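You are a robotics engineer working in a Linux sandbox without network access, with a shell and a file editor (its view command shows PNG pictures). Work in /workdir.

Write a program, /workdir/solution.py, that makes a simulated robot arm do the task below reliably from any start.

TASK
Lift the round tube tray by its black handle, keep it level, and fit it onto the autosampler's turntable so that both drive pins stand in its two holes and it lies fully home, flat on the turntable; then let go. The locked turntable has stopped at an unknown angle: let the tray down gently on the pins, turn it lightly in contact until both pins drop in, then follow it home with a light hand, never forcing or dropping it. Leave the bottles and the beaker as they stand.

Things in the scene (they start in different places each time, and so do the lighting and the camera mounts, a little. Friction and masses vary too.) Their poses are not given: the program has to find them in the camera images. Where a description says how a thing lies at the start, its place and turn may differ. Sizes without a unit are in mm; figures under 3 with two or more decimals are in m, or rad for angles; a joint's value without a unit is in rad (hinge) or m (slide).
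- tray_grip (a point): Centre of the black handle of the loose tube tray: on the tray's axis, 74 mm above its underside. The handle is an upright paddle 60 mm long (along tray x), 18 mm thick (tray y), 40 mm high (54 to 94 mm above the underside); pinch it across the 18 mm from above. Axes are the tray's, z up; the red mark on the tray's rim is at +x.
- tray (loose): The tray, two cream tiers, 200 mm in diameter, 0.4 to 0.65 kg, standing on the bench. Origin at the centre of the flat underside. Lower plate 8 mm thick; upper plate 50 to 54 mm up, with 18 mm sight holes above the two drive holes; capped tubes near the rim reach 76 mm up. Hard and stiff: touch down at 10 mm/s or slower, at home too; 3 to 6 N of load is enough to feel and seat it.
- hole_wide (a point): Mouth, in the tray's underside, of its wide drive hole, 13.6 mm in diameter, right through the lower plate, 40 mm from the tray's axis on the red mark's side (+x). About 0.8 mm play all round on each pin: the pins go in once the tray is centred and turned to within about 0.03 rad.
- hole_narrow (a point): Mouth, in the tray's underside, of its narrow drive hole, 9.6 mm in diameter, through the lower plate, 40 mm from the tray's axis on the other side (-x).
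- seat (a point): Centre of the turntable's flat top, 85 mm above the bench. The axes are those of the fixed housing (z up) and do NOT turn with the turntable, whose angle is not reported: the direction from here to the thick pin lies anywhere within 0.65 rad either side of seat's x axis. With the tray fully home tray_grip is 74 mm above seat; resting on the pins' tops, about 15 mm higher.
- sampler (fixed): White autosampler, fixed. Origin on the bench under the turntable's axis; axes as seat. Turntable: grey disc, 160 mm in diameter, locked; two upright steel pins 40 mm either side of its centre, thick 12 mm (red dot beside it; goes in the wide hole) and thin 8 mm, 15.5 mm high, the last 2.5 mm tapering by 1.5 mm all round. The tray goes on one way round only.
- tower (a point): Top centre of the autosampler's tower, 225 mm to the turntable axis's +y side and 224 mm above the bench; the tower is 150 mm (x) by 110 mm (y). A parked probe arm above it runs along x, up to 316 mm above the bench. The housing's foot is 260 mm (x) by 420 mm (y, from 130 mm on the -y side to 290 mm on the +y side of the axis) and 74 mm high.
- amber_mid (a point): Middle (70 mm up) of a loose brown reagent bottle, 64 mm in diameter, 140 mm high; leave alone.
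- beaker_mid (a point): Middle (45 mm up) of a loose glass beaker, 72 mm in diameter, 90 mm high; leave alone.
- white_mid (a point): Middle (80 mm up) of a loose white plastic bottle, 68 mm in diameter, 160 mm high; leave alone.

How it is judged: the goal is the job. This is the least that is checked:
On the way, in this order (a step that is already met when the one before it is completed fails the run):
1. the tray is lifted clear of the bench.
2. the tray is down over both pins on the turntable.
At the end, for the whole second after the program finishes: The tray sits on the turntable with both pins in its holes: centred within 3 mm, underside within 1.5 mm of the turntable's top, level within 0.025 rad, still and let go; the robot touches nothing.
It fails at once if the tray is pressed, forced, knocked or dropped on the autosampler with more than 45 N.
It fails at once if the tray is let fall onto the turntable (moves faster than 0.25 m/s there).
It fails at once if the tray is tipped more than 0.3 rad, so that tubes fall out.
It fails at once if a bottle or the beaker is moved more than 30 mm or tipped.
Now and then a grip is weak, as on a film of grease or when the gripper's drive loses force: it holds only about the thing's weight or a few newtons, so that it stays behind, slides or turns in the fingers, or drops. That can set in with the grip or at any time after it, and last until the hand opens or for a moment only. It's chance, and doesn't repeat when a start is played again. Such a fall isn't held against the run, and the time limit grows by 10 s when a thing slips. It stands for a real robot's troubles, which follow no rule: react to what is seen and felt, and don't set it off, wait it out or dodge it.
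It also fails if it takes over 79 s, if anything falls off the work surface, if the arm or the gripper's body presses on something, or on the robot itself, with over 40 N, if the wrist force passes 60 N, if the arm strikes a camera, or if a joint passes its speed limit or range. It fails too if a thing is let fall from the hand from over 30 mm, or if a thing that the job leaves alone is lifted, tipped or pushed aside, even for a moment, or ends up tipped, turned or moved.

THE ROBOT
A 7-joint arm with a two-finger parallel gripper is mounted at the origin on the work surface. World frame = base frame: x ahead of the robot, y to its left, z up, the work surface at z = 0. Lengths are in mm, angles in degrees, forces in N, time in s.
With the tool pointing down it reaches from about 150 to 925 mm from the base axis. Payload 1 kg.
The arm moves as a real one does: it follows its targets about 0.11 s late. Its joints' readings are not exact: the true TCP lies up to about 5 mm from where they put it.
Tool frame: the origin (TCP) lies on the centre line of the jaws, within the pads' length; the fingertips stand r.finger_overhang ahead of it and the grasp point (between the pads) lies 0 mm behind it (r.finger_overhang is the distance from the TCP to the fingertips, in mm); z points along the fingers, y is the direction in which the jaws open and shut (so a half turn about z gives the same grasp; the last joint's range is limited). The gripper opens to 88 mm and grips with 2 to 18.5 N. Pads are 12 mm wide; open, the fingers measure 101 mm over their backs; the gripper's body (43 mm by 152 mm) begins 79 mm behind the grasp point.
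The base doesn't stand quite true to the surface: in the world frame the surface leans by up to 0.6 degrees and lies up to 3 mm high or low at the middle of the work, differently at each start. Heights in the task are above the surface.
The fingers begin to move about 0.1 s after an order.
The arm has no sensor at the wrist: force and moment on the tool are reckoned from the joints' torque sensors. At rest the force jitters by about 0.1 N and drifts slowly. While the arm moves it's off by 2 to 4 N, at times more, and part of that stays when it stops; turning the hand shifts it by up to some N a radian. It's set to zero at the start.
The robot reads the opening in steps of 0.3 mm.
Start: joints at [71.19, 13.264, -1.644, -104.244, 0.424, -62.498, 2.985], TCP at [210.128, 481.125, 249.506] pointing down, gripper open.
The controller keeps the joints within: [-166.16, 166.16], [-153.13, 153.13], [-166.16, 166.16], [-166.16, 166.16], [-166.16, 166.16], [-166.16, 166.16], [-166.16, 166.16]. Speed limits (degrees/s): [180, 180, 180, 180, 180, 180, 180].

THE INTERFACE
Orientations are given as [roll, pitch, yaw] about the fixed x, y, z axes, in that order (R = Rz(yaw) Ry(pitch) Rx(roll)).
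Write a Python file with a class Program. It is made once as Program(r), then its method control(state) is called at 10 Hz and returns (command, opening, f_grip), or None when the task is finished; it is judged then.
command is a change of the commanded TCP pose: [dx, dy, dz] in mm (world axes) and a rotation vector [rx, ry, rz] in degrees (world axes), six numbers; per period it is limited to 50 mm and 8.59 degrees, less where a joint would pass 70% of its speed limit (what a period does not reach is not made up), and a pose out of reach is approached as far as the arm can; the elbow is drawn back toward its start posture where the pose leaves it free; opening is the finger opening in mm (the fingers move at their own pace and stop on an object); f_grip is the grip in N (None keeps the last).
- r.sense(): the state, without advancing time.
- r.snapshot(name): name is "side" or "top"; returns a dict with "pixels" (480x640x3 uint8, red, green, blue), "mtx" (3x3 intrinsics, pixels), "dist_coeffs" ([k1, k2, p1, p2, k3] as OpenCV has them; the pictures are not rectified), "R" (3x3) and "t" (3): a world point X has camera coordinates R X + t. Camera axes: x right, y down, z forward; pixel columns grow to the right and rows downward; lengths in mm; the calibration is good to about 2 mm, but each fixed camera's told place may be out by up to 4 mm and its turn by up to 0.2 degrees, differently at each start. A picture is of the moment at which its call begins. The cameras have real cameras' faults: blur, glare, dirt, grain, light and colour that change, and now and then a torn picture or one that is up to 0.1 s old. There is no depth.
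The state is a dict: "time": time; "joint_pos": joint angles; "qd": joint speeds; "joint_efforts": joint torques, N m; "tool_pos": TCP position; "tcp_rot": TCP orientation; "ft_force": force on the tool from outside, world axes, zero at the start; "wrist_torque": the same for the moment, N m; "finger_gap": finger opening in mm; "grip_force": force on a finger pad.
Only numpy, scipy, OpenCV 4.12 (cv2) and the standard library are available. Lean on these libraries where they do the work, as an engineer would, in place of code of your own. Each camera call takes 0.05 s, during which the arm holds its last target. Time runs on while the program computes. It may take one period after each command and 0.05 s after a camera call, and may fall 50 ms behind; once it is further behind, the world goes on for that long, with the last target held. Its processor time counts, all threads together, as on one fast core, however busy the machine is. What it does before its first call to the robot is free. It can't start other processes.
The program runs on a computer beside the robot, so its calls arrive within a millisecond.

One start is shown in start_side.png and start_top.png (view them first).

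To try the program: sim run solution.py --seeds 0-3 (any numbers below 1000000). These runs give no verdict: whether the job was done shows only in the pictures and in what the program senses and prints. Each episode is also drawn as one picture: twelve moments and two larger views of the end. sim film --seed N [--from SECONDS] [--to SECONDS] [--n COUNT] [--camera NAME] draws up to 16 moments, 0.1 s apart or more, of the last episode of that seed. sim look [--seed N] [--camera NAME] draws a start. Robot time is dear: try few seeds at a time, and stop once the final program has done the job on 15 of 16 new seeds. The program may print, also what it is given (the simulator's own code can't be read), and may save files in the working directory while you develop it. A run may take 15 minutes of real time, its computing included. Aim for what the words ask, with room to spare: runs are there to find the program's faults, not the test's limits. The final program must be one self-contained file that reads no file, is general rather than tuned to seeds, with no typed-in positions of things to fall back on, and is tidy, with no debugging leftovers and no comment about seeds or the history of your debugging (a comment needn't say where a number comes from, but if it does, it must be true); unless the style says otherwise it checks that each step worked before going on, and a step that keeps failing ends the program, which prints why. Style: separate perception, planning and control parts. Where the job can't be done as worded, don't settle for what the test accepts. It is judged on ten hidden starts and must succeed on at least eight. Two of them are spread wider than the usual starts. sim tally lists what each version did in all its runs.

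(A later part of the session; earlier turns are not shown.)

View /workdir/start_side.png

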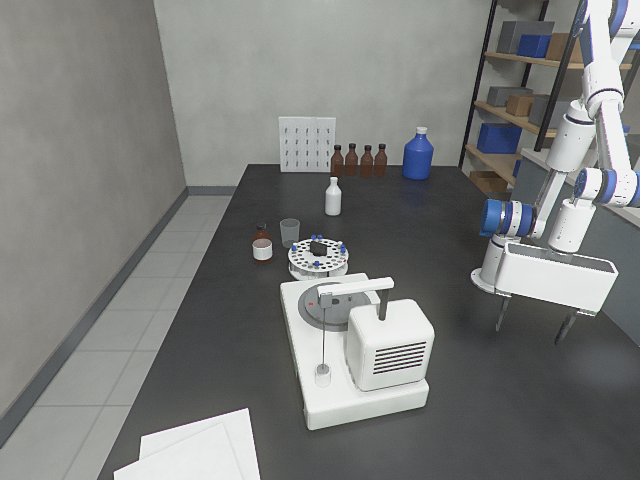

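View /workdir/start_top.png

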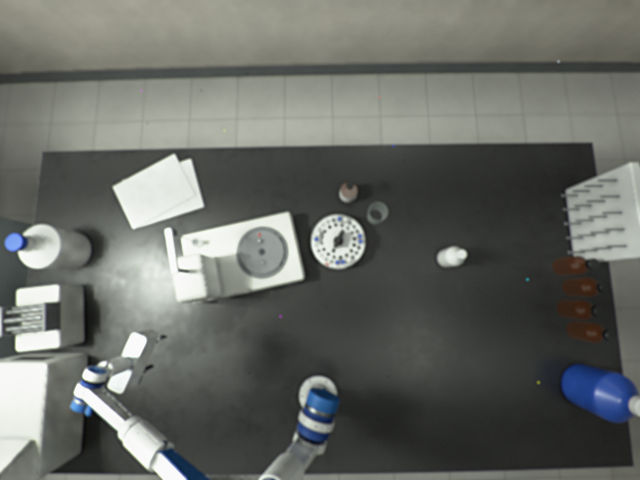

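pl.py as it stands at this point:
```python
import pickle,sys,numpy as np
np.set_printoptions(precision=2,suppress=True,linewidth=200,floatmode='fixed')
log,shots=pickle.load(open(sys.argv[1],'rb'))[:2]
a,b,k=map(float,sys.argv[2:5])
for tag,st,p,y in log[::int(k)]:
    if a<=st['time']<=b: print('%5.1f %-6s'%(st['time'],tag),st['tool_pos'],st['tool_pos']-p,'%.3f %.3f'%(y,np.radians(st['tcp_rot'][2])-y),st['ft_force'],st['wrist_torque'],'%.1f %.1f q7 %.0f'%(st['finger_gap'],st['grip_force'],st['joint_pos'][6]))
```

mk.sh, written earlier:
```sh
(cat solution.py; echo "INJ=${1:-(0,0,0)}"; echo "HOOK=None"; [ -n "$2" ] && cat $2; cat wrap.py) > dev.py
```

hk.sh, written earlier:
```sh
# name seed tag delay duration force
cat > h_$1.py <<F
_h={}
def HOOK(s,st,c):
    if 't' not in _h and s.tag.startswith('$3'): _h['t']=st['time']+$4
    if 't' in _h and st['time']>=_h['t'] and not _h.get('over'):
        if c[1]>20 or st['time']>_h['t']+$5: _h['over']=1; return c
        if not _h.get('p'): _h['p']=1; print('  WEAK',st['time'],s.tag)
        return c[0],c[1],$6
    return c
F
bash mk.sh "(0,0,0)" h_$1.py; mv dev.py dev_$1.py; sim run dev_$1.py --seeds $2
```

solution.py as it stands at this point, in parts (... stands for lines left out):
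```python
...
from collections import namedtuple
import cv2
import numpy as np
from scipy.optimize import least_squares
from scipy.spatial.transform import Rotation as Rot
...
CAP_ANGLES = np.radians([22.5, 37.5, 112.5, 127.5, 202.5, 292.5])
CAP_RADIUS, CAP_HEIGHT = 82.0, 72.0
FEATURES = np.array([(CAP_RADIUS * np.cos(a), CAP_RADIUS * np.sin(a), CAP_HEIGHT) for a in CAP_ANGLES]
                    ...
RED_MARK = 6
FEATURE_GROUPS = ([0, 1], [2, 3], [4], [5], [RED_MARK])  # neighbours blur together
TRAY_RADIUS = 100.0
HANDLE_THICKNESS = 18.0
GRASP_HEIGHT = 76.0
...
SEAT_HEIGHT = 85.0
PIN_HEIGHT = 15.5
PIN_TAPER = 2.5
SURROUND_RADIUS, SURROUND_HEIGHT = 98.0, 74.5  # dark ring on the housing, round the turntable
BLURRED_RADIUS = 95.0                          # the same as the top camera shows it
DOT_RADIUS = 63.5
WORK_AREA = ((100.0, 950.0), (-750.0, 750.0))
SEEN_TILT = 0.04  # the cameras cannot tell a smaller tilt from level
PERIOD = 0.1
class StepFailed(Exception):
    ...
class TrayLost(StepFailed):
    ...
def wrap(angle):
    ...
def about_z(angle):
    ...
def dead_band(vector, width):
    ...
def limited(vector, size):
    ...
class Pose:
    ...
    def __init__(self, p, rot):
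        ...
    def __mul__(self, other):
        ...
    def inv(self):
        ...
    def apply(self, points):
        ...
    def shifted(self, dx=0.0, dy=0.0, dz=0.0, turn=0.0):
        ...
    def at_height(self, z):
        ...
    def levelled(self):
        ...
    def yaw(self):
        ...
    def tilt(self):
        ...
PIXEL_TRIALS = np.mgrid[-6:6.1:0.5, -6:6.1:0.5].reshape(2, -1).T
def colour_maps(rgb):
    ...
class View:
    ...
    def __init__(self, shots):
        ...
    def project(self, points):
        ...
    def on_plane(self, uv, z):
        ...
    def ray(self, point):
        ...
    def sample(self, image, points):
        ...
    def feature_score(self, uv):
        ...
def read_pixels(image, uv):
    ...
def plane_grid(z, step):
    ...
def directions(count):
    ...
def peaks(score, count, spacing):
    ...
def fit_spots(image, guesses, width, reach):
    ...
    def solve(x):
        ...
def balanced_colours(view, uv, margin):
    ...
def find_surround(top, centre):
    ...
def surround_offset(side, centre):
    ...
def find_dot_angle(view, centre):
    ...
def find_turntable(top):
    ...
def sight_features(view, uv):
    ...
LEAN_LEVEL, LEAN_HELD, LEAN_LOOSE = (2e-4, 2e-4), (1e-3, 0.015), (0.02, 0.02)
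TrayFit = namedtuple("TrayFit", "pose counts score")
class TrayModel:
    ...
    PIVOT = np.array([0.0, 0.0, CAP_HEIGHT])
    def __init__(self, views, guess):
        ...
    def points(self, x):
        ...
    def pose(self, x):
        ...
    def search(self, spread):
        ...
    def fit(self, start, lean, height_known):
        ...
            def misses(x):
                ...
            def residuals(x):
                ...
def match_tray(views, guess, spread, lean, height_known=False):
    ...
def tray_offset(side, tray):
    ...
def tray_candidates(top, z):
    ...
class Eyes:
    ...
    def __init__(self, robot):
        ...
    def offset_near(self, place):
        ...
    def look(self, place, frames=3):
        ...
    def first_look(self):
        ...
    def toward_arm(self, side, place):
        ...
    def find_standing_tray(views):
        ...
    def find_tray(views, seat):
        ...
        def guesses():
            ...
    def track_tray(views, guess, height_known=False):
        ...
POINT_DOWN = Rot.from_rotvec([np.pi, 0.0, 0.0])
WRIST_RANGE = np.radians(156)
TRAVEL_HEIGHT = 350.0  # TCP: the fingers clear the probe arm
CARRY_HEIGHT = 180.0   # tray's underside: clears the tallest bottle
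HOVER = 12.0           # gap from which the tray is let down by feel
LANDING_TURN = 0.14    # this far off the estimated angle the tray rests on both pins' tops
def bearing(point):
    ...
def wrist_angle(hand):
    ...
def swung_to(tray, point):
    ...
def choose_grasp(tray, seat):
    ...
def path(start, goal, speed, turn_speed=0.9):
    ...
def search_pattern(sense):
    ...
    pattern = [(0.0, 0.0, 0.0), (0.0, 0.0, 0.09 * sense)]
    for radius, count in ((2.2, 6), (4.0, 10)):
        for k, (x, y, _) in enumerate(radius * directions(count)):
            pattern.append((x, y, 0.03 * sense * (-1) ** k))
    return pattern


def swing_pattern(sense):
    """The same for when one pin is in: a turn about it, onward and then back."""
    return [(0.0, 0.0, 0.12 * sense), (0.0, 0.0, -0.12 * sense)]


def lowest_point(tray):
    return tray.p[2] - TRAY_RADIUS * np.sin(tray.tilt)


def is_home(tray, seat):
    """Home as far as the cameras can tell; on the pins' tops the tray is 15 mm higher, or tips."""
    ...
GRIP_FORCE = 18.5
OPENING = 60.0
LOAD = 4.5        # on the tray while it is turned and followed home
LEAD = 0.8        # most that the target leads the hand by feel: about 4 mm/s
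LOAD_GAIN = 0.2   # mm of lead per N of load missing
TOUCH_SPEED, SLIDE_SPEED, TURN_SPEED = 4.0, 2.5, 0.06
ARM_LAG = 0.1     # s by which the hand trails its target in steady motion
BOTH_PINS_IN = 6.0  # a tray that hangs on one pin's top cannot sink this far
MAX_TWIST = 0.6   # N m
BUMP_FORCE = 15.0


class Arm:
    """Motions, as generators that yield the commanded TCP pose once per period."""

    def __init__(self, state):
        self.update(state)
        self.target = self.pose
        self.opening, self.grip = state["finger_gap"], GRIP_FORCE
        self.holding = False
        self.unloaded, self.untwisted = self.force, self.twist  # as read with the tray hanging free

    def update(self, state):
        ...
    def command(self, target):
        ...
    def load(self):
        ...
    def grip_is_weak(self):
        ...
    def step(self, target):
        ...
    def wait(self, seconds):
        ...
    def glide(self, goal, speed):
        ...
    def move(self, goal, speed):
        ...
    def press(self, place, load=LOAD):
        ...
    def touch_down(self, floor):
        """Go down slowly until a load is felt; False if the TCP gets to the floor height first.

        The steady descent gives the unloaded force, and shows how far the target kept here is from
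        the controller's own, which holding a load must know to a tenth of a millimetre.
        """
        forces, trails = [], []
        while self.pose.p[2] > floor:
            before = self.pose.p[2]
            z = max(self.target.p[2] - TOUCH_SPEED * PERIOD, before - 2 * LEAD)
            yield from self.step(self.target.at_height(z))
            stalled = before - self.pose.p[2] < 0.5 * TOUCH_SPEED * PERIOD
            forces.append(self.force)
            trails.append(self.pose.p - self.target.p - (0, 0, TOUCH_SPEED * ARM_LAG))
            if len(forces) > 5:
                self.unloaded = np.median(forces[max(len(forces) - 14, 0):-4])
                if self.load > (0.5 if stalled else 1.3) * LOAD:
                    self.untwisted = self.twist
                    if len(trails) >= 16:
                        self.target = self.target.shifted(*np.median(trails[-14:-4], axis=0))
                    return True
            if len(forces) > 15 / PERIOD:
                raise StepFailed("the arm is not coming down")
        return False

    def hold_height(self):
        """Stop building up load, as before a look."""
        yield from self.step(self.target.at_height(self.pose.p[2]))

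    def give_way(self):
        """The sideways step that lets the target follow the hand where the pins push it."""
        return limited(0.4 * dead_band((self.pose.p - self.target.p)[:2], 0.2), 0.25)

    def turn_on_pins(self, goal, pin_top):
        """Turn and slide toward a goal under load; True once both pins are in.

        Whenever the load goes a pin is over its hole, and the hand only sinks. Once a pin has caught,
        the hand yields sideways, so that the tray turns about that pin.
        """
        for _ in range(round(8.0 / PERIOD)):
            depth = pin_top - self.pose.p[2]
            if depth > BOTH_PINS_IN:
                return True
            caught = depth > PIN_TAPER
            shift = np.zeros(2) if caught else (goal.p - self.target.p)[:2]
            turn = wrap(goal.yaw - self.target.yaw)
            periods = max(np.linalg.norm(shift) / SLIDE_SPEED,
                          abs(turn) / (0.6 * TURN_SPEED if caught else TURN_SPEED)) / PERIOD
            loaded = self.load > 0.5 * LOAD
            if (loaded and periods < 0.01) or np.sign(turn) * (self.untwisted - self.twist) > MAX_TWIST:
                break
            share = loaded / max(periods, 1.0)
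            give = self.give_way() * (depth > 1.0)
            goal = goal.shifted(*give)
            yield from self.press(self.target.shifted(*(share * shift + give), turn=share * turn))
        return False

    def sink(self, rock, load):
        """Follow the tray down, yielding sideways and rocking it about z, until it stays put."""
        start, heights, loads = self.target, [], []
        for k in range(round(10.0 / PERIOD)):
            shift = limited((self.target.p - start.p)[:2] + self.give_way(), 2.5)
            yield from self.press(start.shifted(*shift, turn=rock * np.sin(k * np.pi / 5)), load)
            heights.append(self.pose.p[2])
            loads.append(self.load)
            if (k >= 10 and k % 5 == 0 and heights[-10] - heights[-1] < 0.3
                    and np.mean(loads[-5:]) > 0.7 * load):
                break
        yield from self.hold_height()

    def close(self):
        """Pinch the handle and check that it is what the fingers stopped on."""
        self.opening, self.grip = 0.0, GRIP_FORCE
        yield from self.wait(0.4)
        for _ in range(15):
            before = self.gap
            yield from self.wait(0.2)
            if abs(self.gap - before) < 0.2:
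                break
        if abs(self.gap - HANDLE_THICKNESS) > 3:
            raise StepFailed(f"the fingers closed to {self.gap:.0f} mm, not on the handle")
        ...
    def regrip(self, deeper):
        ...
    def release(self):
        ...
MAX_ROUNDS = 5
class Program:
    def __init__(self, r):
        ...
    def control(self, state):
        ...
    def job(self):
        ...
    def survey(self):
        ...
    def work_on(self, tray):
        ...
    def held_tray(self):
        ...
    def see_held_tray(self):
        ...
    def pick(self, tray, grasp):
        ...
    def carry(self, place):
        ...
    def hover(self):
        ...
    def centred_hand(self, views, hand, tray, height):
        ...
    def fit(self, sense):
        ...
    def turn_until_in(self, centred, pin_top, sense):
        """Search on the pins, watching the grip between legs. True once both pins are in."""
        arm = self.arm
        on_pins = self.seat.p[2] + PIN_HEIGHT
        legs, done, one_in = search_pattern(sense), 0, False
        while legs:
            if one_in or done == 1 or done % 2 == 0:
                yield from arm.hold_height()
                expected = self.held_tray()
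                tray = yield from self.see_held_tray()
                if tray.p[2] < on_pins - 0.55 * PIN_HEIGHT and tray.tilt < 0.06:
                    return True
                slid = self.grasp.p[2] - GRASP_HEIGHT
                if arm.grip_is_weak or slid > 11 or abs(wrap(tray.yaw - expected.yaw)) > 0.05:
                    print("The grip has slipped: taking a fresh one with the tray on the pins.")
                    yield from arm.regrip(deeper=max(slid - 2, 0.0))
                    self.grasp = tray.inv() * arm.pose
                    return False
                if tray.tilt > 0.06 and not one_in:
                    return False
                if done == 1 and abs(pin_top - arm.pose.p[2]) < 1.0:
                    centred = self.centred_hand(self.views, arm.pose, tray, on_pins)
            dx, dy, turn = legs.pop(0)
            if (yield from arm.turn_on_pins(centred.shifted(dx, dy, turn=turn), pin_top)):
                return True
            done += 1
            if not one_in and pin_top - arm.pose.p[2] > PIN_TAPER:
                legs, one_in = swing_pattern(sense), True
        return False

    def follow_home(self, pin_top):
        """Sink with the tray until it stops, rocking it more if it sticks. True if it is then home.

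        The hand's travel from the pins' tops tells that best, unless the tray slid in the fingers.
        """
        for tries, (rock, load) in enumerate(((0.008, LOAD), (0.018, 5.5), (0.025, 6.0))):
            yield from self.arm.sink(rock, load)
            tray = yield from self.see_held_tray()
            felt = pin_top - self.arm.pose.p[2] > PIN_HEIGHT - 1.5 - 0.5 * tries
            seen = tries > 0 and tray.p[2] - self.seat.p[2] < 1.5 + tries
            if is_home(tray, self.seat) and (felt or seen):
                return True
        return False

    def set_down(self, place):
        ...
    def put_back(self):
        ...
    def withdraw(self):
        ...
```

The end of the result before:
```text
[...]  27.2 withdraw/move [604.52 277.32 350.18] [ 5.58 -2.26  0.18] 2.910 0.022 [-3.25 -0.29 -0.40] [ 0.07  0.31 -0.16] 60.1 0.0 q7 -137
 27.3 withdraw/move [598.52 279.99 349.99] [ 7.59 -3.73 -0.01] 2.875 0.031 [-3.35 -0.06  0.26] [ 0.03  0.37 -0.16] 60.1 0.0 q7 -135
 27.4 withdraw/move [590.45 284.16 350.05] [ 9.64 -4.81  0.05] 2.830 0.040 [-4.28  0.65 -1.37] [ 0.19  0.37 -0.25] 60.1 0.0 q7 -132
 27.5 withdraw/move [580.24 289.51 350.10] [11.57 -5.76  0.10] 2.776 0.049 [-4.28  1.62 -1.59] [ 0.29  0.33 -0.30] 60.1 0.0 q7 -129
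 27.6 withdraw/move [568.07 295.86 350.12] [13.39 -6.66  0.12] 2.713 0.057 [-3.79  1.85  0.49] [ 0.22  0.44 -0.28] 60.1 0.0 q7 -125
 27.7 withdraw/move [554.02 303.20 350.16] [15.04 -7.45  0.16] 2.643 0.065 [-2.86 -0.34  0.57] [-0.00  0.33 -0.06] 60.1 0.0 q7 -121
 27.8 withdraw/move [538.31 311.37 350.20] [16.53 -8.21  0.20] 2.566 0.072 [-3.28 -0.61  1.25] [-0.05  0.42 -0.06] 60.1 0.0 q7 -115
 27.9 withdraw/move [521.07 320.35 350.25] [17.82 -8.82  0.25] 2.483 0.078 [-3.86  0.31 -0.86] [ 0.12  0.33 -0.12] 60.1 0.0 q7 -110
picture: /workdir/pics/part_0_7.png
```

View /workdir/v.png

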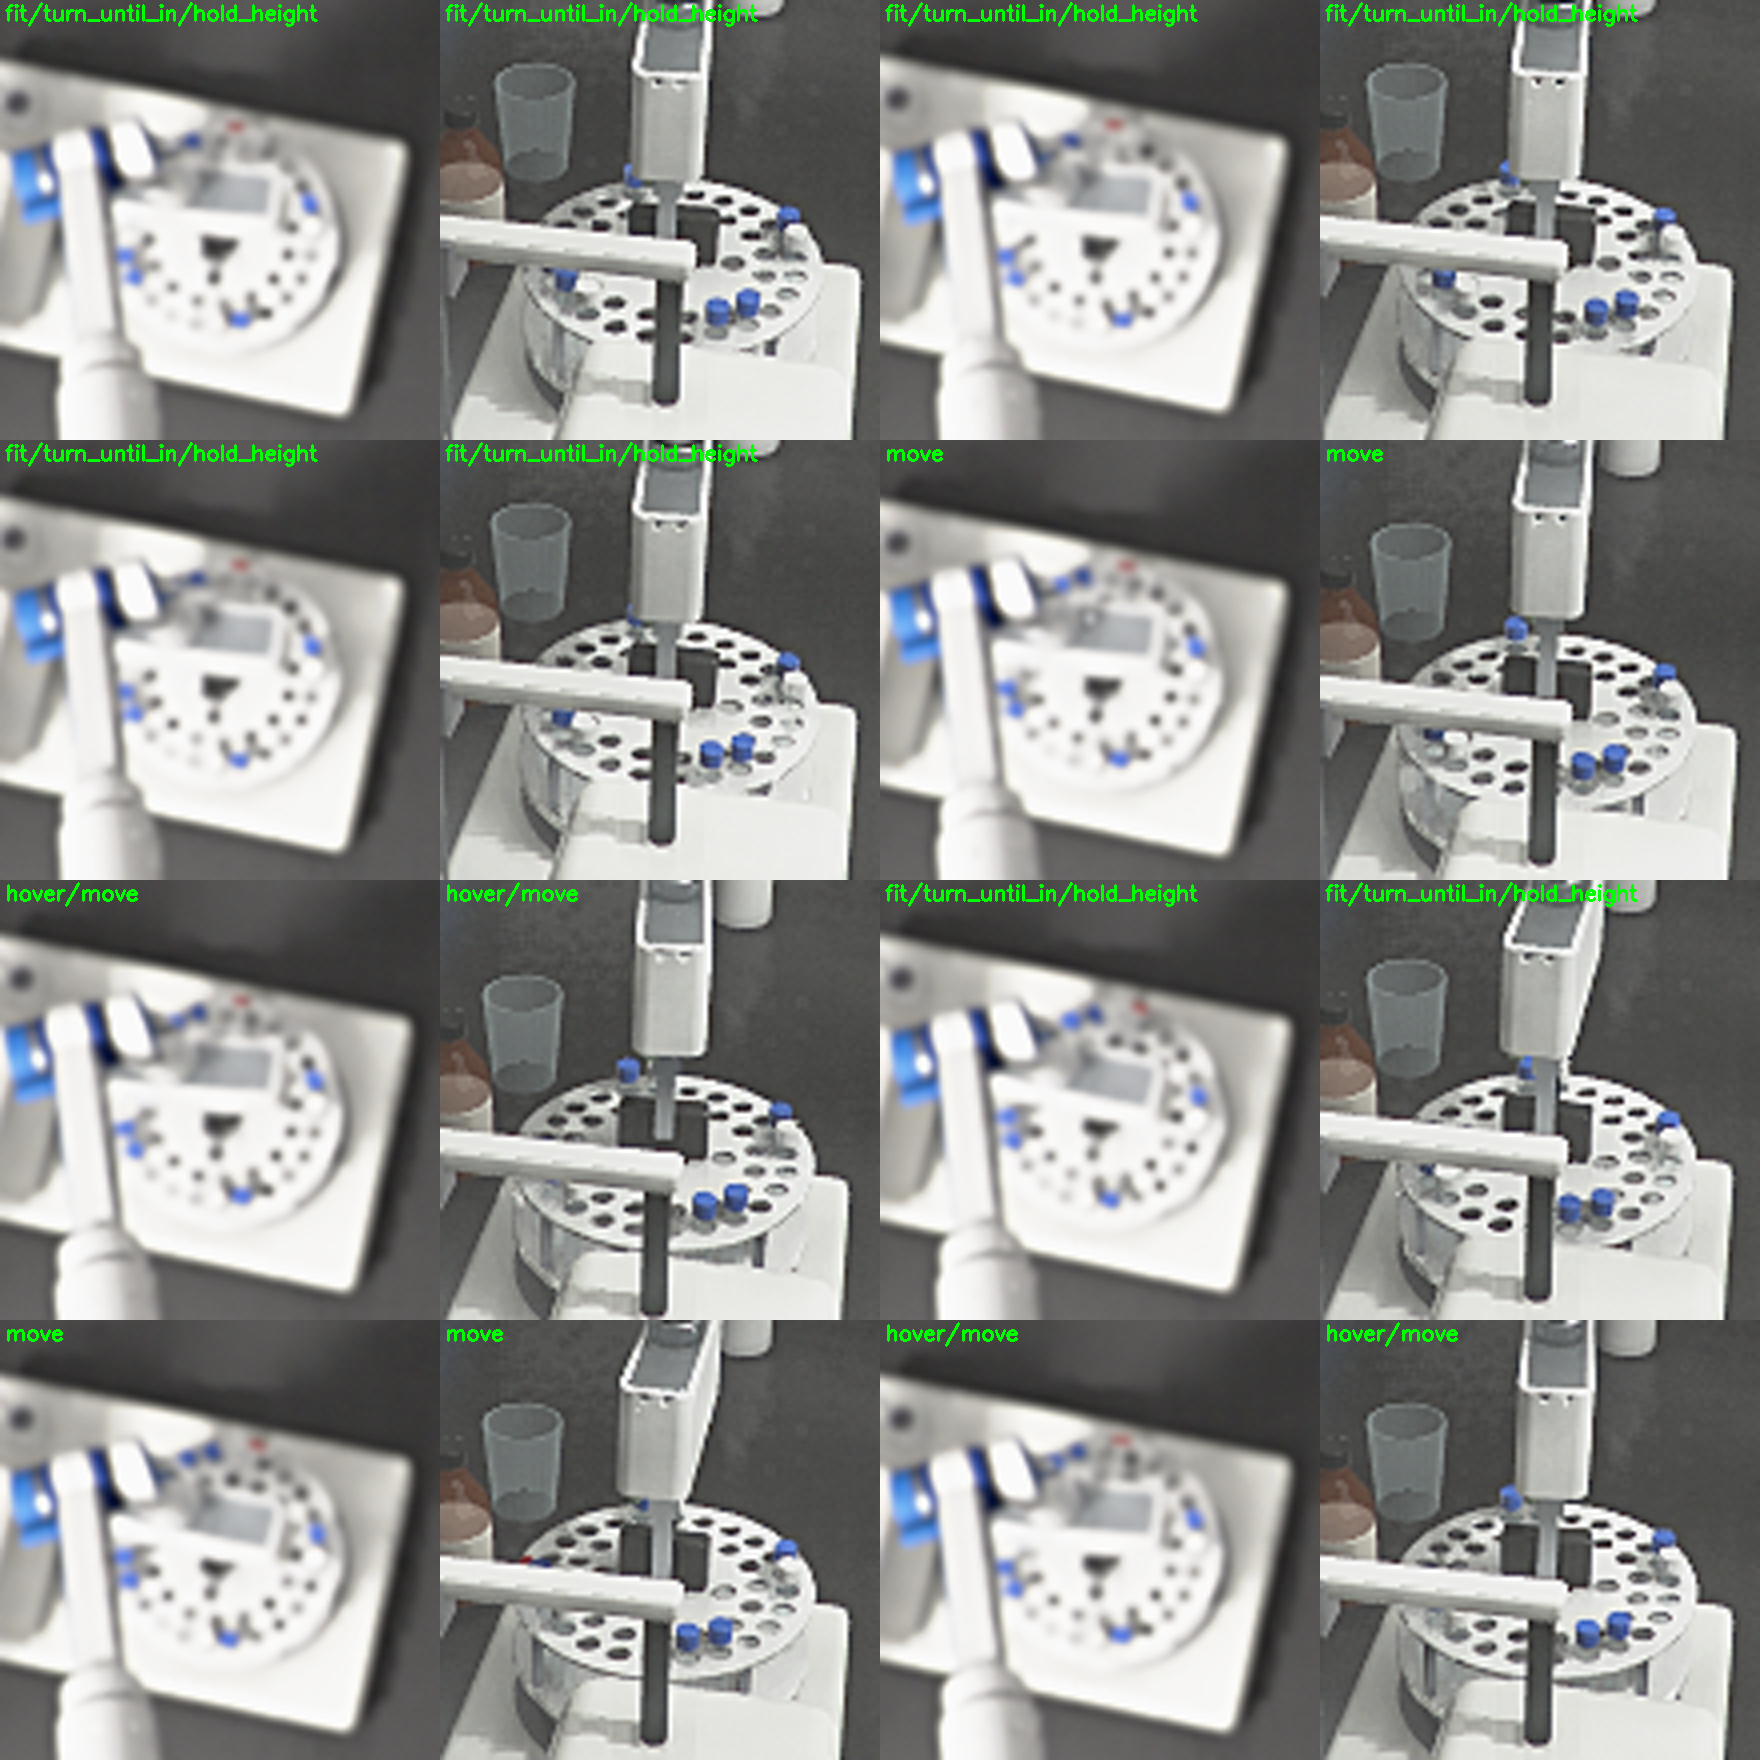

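```bash
cd /workdir; python3 pl.py data/r_24715.pkl 46.3 57.5 3 | cut -c1-180; python3 - <<'E'
s=open('solution.py').read()
def rep(a,b):
    global s
    assert s.count(a)==1,(a,s.count(a)); s=s.replace(a,b)
def between(a,b,new):
    global s
    assert s.count(a)==1,a
    i=s.index(a); j=s.index(b,i); s=s[:i]+new+s[j:]
between("def swing_pattern(","def lowest_point(","")
rep("MAX_TWIST = 0.6   # N m","MAX_TWIST = 0.35  # N m")
rep("self.unloaded, self.untwisted = self.force, self.twist  # as read with the tray hanging free\n","self.unloaded = self.force  # the vertical force read with the tray hanging free\n")
rep("                    self.untwisted = self.twist\n","")
between("    def turn_on_pins(","    def sink(",'''    def turn_on_pins(self, goal, pin_top):
        """Turn and slide toward a goal under load; True as soon as a pin has gone in past its taper.

        Whenever the load goes a pin is over its hole, and the hand only sinks.
        """
        depths = []
        for _ in range(round(8.0 / PERIOD)):
            depths.append(pin_top - self.pose.p[2])
            if depths[-1] > PIN_TAPER:
                return True
            shift, turn = (goal.p - self.target.p)[:2], wrap(goal.yaw - self.target.yaw)
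            periods = max(np.linalg.norm(shift) / SLIDE_SPEED, abs(turn) / TURN_SPEED) / PERIOD
            loaded = self.load > 0.5 * LOAD
            sinking = depths[-1] - min(depths[-5:]) > 0.15
            if loaded and periods < 0.01 and not sinking:
                break
            share = loaded / max(periods, 1.0)
            give = self.give_way() * (depths[-1] > 0.8)
            goal = goal.shifted(*give)
            yield from self.press(self.target.shifted(*(share * shift + give), turn=share * turn))
        return False

    def work_in(self, sense, pin_top):
        """With a pin caught, turn about it until both are in; True if they are.

        The hand yields sideways, and turns back where the tray binds or rides up again.
        """
        start_yaw, start_twist = self.target.yaw, self.twist
        for way in (sense, -sense, sense):
            deepest = 0.0
            for _ in range(round(6.0 / PERIOD)):
                depth = pin_top - self.pose.p[2]
                if depth > BOTH_PINS_IN:
                    return True
                deepest = max(deepest, depth)
                if (way * (start_twist - self.twist) > MAX_TWIST or depth < deepest - 1.0
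                        or way * wrap(self.target.yaw - start_yaw) > 0.1):
                    break
                turn = way * 0.6 * TURN_SPEED * PERIOD * (self.load > 0.4 * LOAD)
                yield from self.press(self.target.shifted(*self.give_way(), turn=turn))
        return False

''')
between("        legs, done, one_in =","    def follow_home",'''        for leg, (dx, dy, turn) in enumerate(search_pattern(sense)):
            if leg == 1 or leg % 2 == 0:
                yield from arm.hold_height()
                tray = yield from self.see_held_tray()
                if tray.p[2] < on_pins - 0.55 * PIN_HEIGHT and tray.tilt < 0.06:
                    return True
                slid = self.grasp.p[2] - GRASP_HEIGHT
                cannot_drop = abs(wrap(tray.yaw - self.seat.yaw)) > 0.75 * LANDING_TURN
                if cannot_drop and (arm.grip_is_weak or slid > 11):
                    print("The grip has slipped: taking a fresh one with the tray on the pins.")
                    yield from arm.regrip(deeper=max(slid - 2, 0.0))
                    self.grasp = tray.inv() * arm.pose
                    return False
                if tray.tilt > 0.08:
                    return False
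                if leg == 1 and abs(pin_top - arm.pose.p[2]) < 1.0:
                    centred = self.centred_hand(self.views, arm.pose, tray, on_pins)
            goal = centred.shifted(dx, dy, turn=turn)
            way = np.copysign(1.0, wrap(goal.yaw - arm.target.yaw))
            if (yield from arm.turn_on_pins(goal, pin_top)):
                if (yield from arm.work_in(way, pin_top)):
                    return True
                if pin_top - arm.pose.p[2] > PIN_TAPER:  # still on one pin: lift off and land again
                    return False
        return False

''')
open('solution.py','w').write(s)
E
bash mk.sh "(-2,2.5,0.05)"; sim run dev.py --seeds 10;  bash hk.sh E 1 fit/turn 0.9 99 2
```

```text
 46.6 fit/turn_until_in/turn_on_pins [552.26 227.17 177.55] [0.17 0.09 0.52] -0.248 0.000 [-0.80 -4.11 -3.21] [-0.55 -0.01 -0.18] 17.9 18.4 q7 40
 46.9 fit/turn_until_in/turn_on_pins [552.23 227.27 177.51] [0.16 0.20 0.37] -0.260 0.006 [-1.19 -3.43 -2.72] [-0.43  0.03 -0.15] 17.9 18.4 q7 40
 47.2 fit/turn_until_in/turn_on_pins [551.90 227.46 177.31] [-0.14  0.40  0.25] -0.278 0.007 [-1.25 -3.09 -0.93] [-0.33  0.00 -0.14] 17.9 18.5 q7 41
 47.5 fit/turn_until_in/turn_on_pins [551.77 227.15 177.17] [-0.24  0.10 -0.14] -0.296 0.006 [-1.27 -2.87 -0.43] [-0.29 -0.01 -0.15] 17.9 18.5 q7 42
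 47.8 fit/turn_until_in/turn_on_pins [551.96 227.05 177.17] [-0.01  0.01 -0.01] -0.314 0.006 [-0.50 -2.70 -0.80] [-0.27 -0.08 -0.16] 17.9 18.5 q7 43
 48.1 fit/turn_until_in/turn_on_pins [551.99 226.90 177.06] [ 0.05 -0.13 -0.07] -0.332 0.006 [-1.06 -2.02 -0.69] [-0.22 -0.06 -0.11] 17.9 18.5 q7 44
 48.4 fit/turn_until_in/turn_on_pins [551.63 225.60 176.37] [-0.28 -1.42 -0.14] -0.350 0.003 [-0.19 -2.94 -2.20] [-0.38  0.22 -0.16] 17.9 18.5 q7 45
 48.7 fit/turn_until_in/turn_on_pins [551.91 225.85 176.07] [ 0.10 -0.41  0.11] -0.368 0.005 [-1.01 -3.33 -1.81] [-0.48  0.31 -0.10] 17.9 18.5 q7 46
 49.0 fit/turn_until_in/turn_on_pins [551.95 226.44 174.94] [0.14 0.24 0.13] -0.380 0.004 [ 0.61 -3.60 -3.14] [-0.47 -0.22 -0.23] 17.9 18.5 q7 47
 49.3 fit/turn_until_in/turn_on_pins [552.09 226.35 174.39] [0.23 0.10 0.37] -0.380 -0.001 [ 0.71 -2.78 -2.96] [-0.27 -0.21 -0.22] 17.9 18.5 q7 47
 49.6 fit/turn_until_in/turn_on_pins [551.97 226.49 173.99] [0.07 0.23 0.18] -0.384 0.001 [ 1.03 -2.30 -3.76] [-0.16 -0.39 -0.21] 17.9 18.5 q7 47
 49.9 fit/turn_until_in/turn_on_pins [552.08 226.51 173.12] [0.15 0.19 0.37] -0.384 0.000 [ 2.40 -2.53 -3.23] [-0.16 -0.57 -0.28] 17.9 18.5 q7 47
 50.2 fit/turn_until_in/turn_on_pins [552.09 226.52 172.40] [0.14 0.17 0.34] -0.384 0.000 [ 2.40 -3.36 -3.31] [-0.24 -0.57 -0.35] 17.9 18.5 q7 47
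 50.5 fit/turn_until_in/turn_on_pins [552.10 226.51 171.78] [0.14 0.15 0.33] -0.384 0.000 [ 2.62 -2.96 -2.91] [-0.15 -0.66 -0.34] 17.9 18.5 q7 47
 50.8 fit/follow_home/sink [552.08 226.47 171.21] [0.12 0.11 0.27] -0.379 -0.004 [ 2.23 -2.82 -2.82] [-0.12 -0.61 -0.34] 17.9 18.5 q7 47
 51.1 fit/follow_home/sink [552.14 226.43 170.87] [0.18 0.07 0.26] -0.379 0.002 [ 2.19 -2.05 -1.98] [-0.03 -0.66 -0.41] 17.9 18.6 q7 47
 51.4 fit/follow_home/sink [552.05 226.41 170.36] [0.08 0.05 0.13] -0.391 0.004 [ 1.58 -2.57 -2.28] [-0.07 -0.64 -0.32] 17.9 18.5 q7 47
 51.7 fit/follow_home/sink [551.99 226.42 169.71] [0.03 0.06 0.20] -0.384 -0.004 [ 2.48 -2.26 -2.04] [-0.00 -0.72 -0.30] 17.9 18.5 q7 47
 52.0 fit/follow_home/sink [552.03 226.48 169.48] [0.07 0.12 0.23] -0.376 -0.002 [ 2.51 -2.16 -2.00] [-0.00 -0.77 -0.46] 17.9 18.6 q7 47
 52.3 fit/follow_home/sink [552.05 226.46 169.39] [0.09 0.10 0.25] -0.388 0.006 [ 2.32 -2.26 -2.18] [ 0.02 -0.73 -0.32] 17.9 18.5 q7 47
 52.6 fit/follow_home/sink [551.92 226.47 168.82] [-0.04  0.11  0.10] -0.388 -0.001 [ 1.82 -3.25 -1.81] [-0.13 -0.70 -0.33] 17.9 18.5 q7 48
 52.9 fit/follow_home/sink [552.00 226.47 168.53] [0.04 0.11 0.43] -0.376 -0.004 [ 1.80 -2.33 -3.09] [ 0.02 -0.66 -0.42] 17.9 18.6 q7 47
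 53.2 fit/follow_home/sink [552.12 226.40 168.08] [0.16 0.04 0.17] -0.384 0.005 [ 1.70 -1.73 -2.79] [ 0.07 -0.61 -0.35] 17.9 18.6 q7 47
 53.5 fit/follow_home/sink [551.94 226.40 167.13] [-0.02  0.04  0.11] -0.391 0.002 [ 0.74 -2.04 -2.56] [ 0.03 -0.53 -0.27] 17.9 18.5 q7 48
 53.8 fit/follow_home/sink [551.98 226.46 166.54] [0.02 0.10 0.21] -0.379 -0.005 [ 0.15 -1.76 -2.18] [ 0.09 -0.48 -0.28] 17.9 18.6 q7 47
 54.1 fit/follow_home/sink [552.06 226.36 166.39] [ 0.09 -0.00  0.23] -0.379 0.001 [ 0.25 -0.87 -1.82] [ 0.27 -0.53 -0.39] 17.9 18.6 q7 47
 54.4 fit/follow_home/sink [551.99 226.35 166.06] [ 0.03 -0.01  0.21] -0.391 0.004 [ 0.51 -1.91 -2.15] [ 0.10 -0.54 -0.31] 17.9 18.6 q7 48
 54.7 fit/follow_home/sink [551.91 226.40 165.45] [-0.05  0.04  0.13] -0.384 -0.004 [ 0.05 -2.03 -2.35] [ 0.09 -0.49 -0.28] 17.9 18.6 q7 48
 55.0 fit/follow_home/sink [552.01 226.43 165.18] [0.05 0.07 0.35] -0.376 -0.002 [-0.02 -1.80 -3.55] [ 0.10 -0.42 -0.43] 17.9 18.6 q7 47
 55.3 fit/follow_home/sink [552.03 226.41 164.35] [0.07 0.05 0.22] -0.388 0.006 [ 0.61 -1.41 -3.94] [ 0.17 -0.44 -0.29] 17.9 18.6 q7 47
 55.6 fit/follow_home/sink [551.95 226.29 163.11] [-0.01 -0.07  0.26] -0.388 -0.002 [ 1.57 -1.28 -3.26] [ 0.17 -0.59 -0.27] 17.9 18.6 q7 48
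 55.9 fit/follow_home/sink [552.05 226.35 162.41] [ 0.09 -0.01  0.37] -0.376 -0.005 [ 1.83 -0.85 -3.66] [ 0.27 -0.60 -0.39] 17.9 18.6 q7 47
 56.2 fit/follow_home/sink [552.02 226.36 162.06] [0.06 0.00 0.39] -0.384 0.005 [ 0.77 -0.94 -2.50] [ 0.25 -0.44 -0.33] 17.9 18.6 q7 47
 56.5 fit/follow_home/sink [551.59 226.33 161.67] [-0.33 -0.01  0.17] -0.391 0.003 [-0.66 -2.64 -0.77] [ 0.01 -0.22 -0.19] 17.9 18.6 q7 48
 56.8 fit/follow_home/sink [551.61 226.29 161.64] [-0.20 -0.05 -0.01] -0.379 -0.006 [-1.03 -2.68  0.10] [-0.02 -0.17 -0.31] 17.9 18.6 q7 47
 57.1 fit/follow_home/sink [551.73 226.34 161.64] [-0.07  0.00 -0.07] -0.379 0.002 [-0.77 -2.25  0.32] [ 0.06 -0.24 -0.40] 17.9 18.7 q7 47
seed 10: ran (46.3 s, 0.9 s of it while the program computed)
  peaks (forces smoothed over 0.04 s; joint_speed as a share of its limit): {'wrist_N': 6.64, 'joint_speed': 0.31}
  printed:
      ties [array([0.39, 0.79]), array([0.98, 0.59])]
      0.7 survey [ 405.11 -253.98   -0.  ] 0.41 seat [585.86 164.9   85.  ] -0.11 rel [-180.75 -418.88  -85.  ] 0.523 tilt 0.000
      8.6 pick see [-182.19 -416.94  -65.36] 0.532 tilt 0.000 [ 0.41 -2.01 77.16] z 96.8
      12.9 hover see [-2.56  4.02 94.75] -0.006 tilt 0.000 [ 3.49 -5.78 78.18] z 257.9
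      14.7 hover see [ 0.36  0.35 30.14] -0.001 tilt 0.000 [ 3.36 -5.38 76.41] z 191.2
      20.1 fit/turn_until_in see [ 0.22 -0.16 15.78] 0.143 tilt 0.000 [ 2.85 -5.29 76.38] z 177.2
      23.1 fit/turn_until_in see [-0.62 -0.27 15.59] 0.003 tilt 0.000 [ 3.69 -5.24 76.49] z 177.1
      25.3 fit/turn_until_in see [-0.27  0.09 15.95] -0.096 tilt 0.000 [ 4.46 -5.13 76.2 ] z 177.1
      28.0 fit/turn_until_in see [ 1.61  1.6  14.68] 0.030 tilt 0.000 [ 3.33 -5.14 77.02] z 176.7
      31.0 fit/turn_until_in see [-1.59  1.17 14.24] 0.048 tilt 0.000 [ 2.74 -5.41 77.64] z 176.9
      37.8 fit/follow_home see [-0.38 -2.06  2.02] -0.029 tilt 0.000 [ 3.04 -5.79 78.09] z 165.1
      40.0 fit/follow_home see [-0.2  -2.14  1.91] -0.031 tilt 0.000 [ 3.01 -5.71 77.95] z 164.9
      45.0 survey [587.67 161.69  84.91] -0.15 seat [585.86 164.9   85.  ] -0.11 rel [ 1.81 -3.21 -0.09] -0.038 tilt 0.000
    Done: the tray is home on the turntable.
      log 28795 max|q7| 63
seed 10 drawn, picture: /workdir/pics/film_29_10.png
1 run
seed 1: ran (66.22 s, 0.62 s of it while the program computed)
  peaks (forces smoothed over 0.04 s; joint_speed as a share of its limit): {'wrist_N': 5.15, 'joint_speed': 0.22}
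  printed:
      ties [array([-1.33, -0.78]), array([-2.03, -1.26])]
      0.7 survey [ 532.09 -168.56    0.  ] -1.27 seat [541.59 240.45  85.  ] -0.02 rel [  -9.5  -409.01  -85.  ] -1.250 tilt 0.000
      8.7 pick see [ -10.16 -398.51  -68.69] -1.239 tilt 0.131 [ 0.62  0.19 80.53] z 96.1
    Trying again: the grip did not hold as the tray was lifted.
      9.2 put_back/set_down see [ -10.5  -398.69  -69.24] -1.242 tilt 0.131 [ 0.49  0.41 81.15] z 96.0
      22.9 survey [ 534.46 -168.84   -2.37] -1.27 seat [541.59 240.45  85.  ] -0.02 rel [  -7.14 -409.29  -87.37] -1.243 tilt 0.000
      30.3 pick see [  -6.97 -408.75  -65.39] -1.243 tilt 0.000 [ 1.32  0.15 76.33] z 96.2
      34.4 hover see [ 4.71  7.6  95.34] 0.005 tilt 0.000 [-3.28 -8.02 76.  ] z 256.3
      36.1 hover see [-1.14  0.04 27.54] 0.001 tilt 0.000 [-2.74 -7.79 75.7 ] z 188.4
      40.6 fit/turn_until_in see [ 0.45  1.52 14.83] 0.138 tilt 0.000 [-3.92 -8.73 75.73] z 175.6
      WEAK 41.0333 fit/turn_until_in/turn_on_pins
      43.7 fit/turn_until_in see [ 2.05  1.23 12.39] 0.044 tilt 0.045 [-2.76 -8.69 76.11] z 173.3
      45.8 fit/turn_until_in see [ 1.84  0.77 12.57] 0.046 tilt 0.045 [-1.9  -8.64 75.62] z 173.1
    Trying again: the tray slipped out of the fingers.
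      64.9 survey [542.49 239.56  84.96] -0.02 seat [541.59 240.45  85.  ] -0.02 rel [ 0.9  -0.89 -0.04] 0.006 tilt 0.000
    Done: the tray is home on the turntable.
      log 32540 max|q7| 59
seed 1 drawn, picture: /workdir/pics/film_30_1.png
1 run
```

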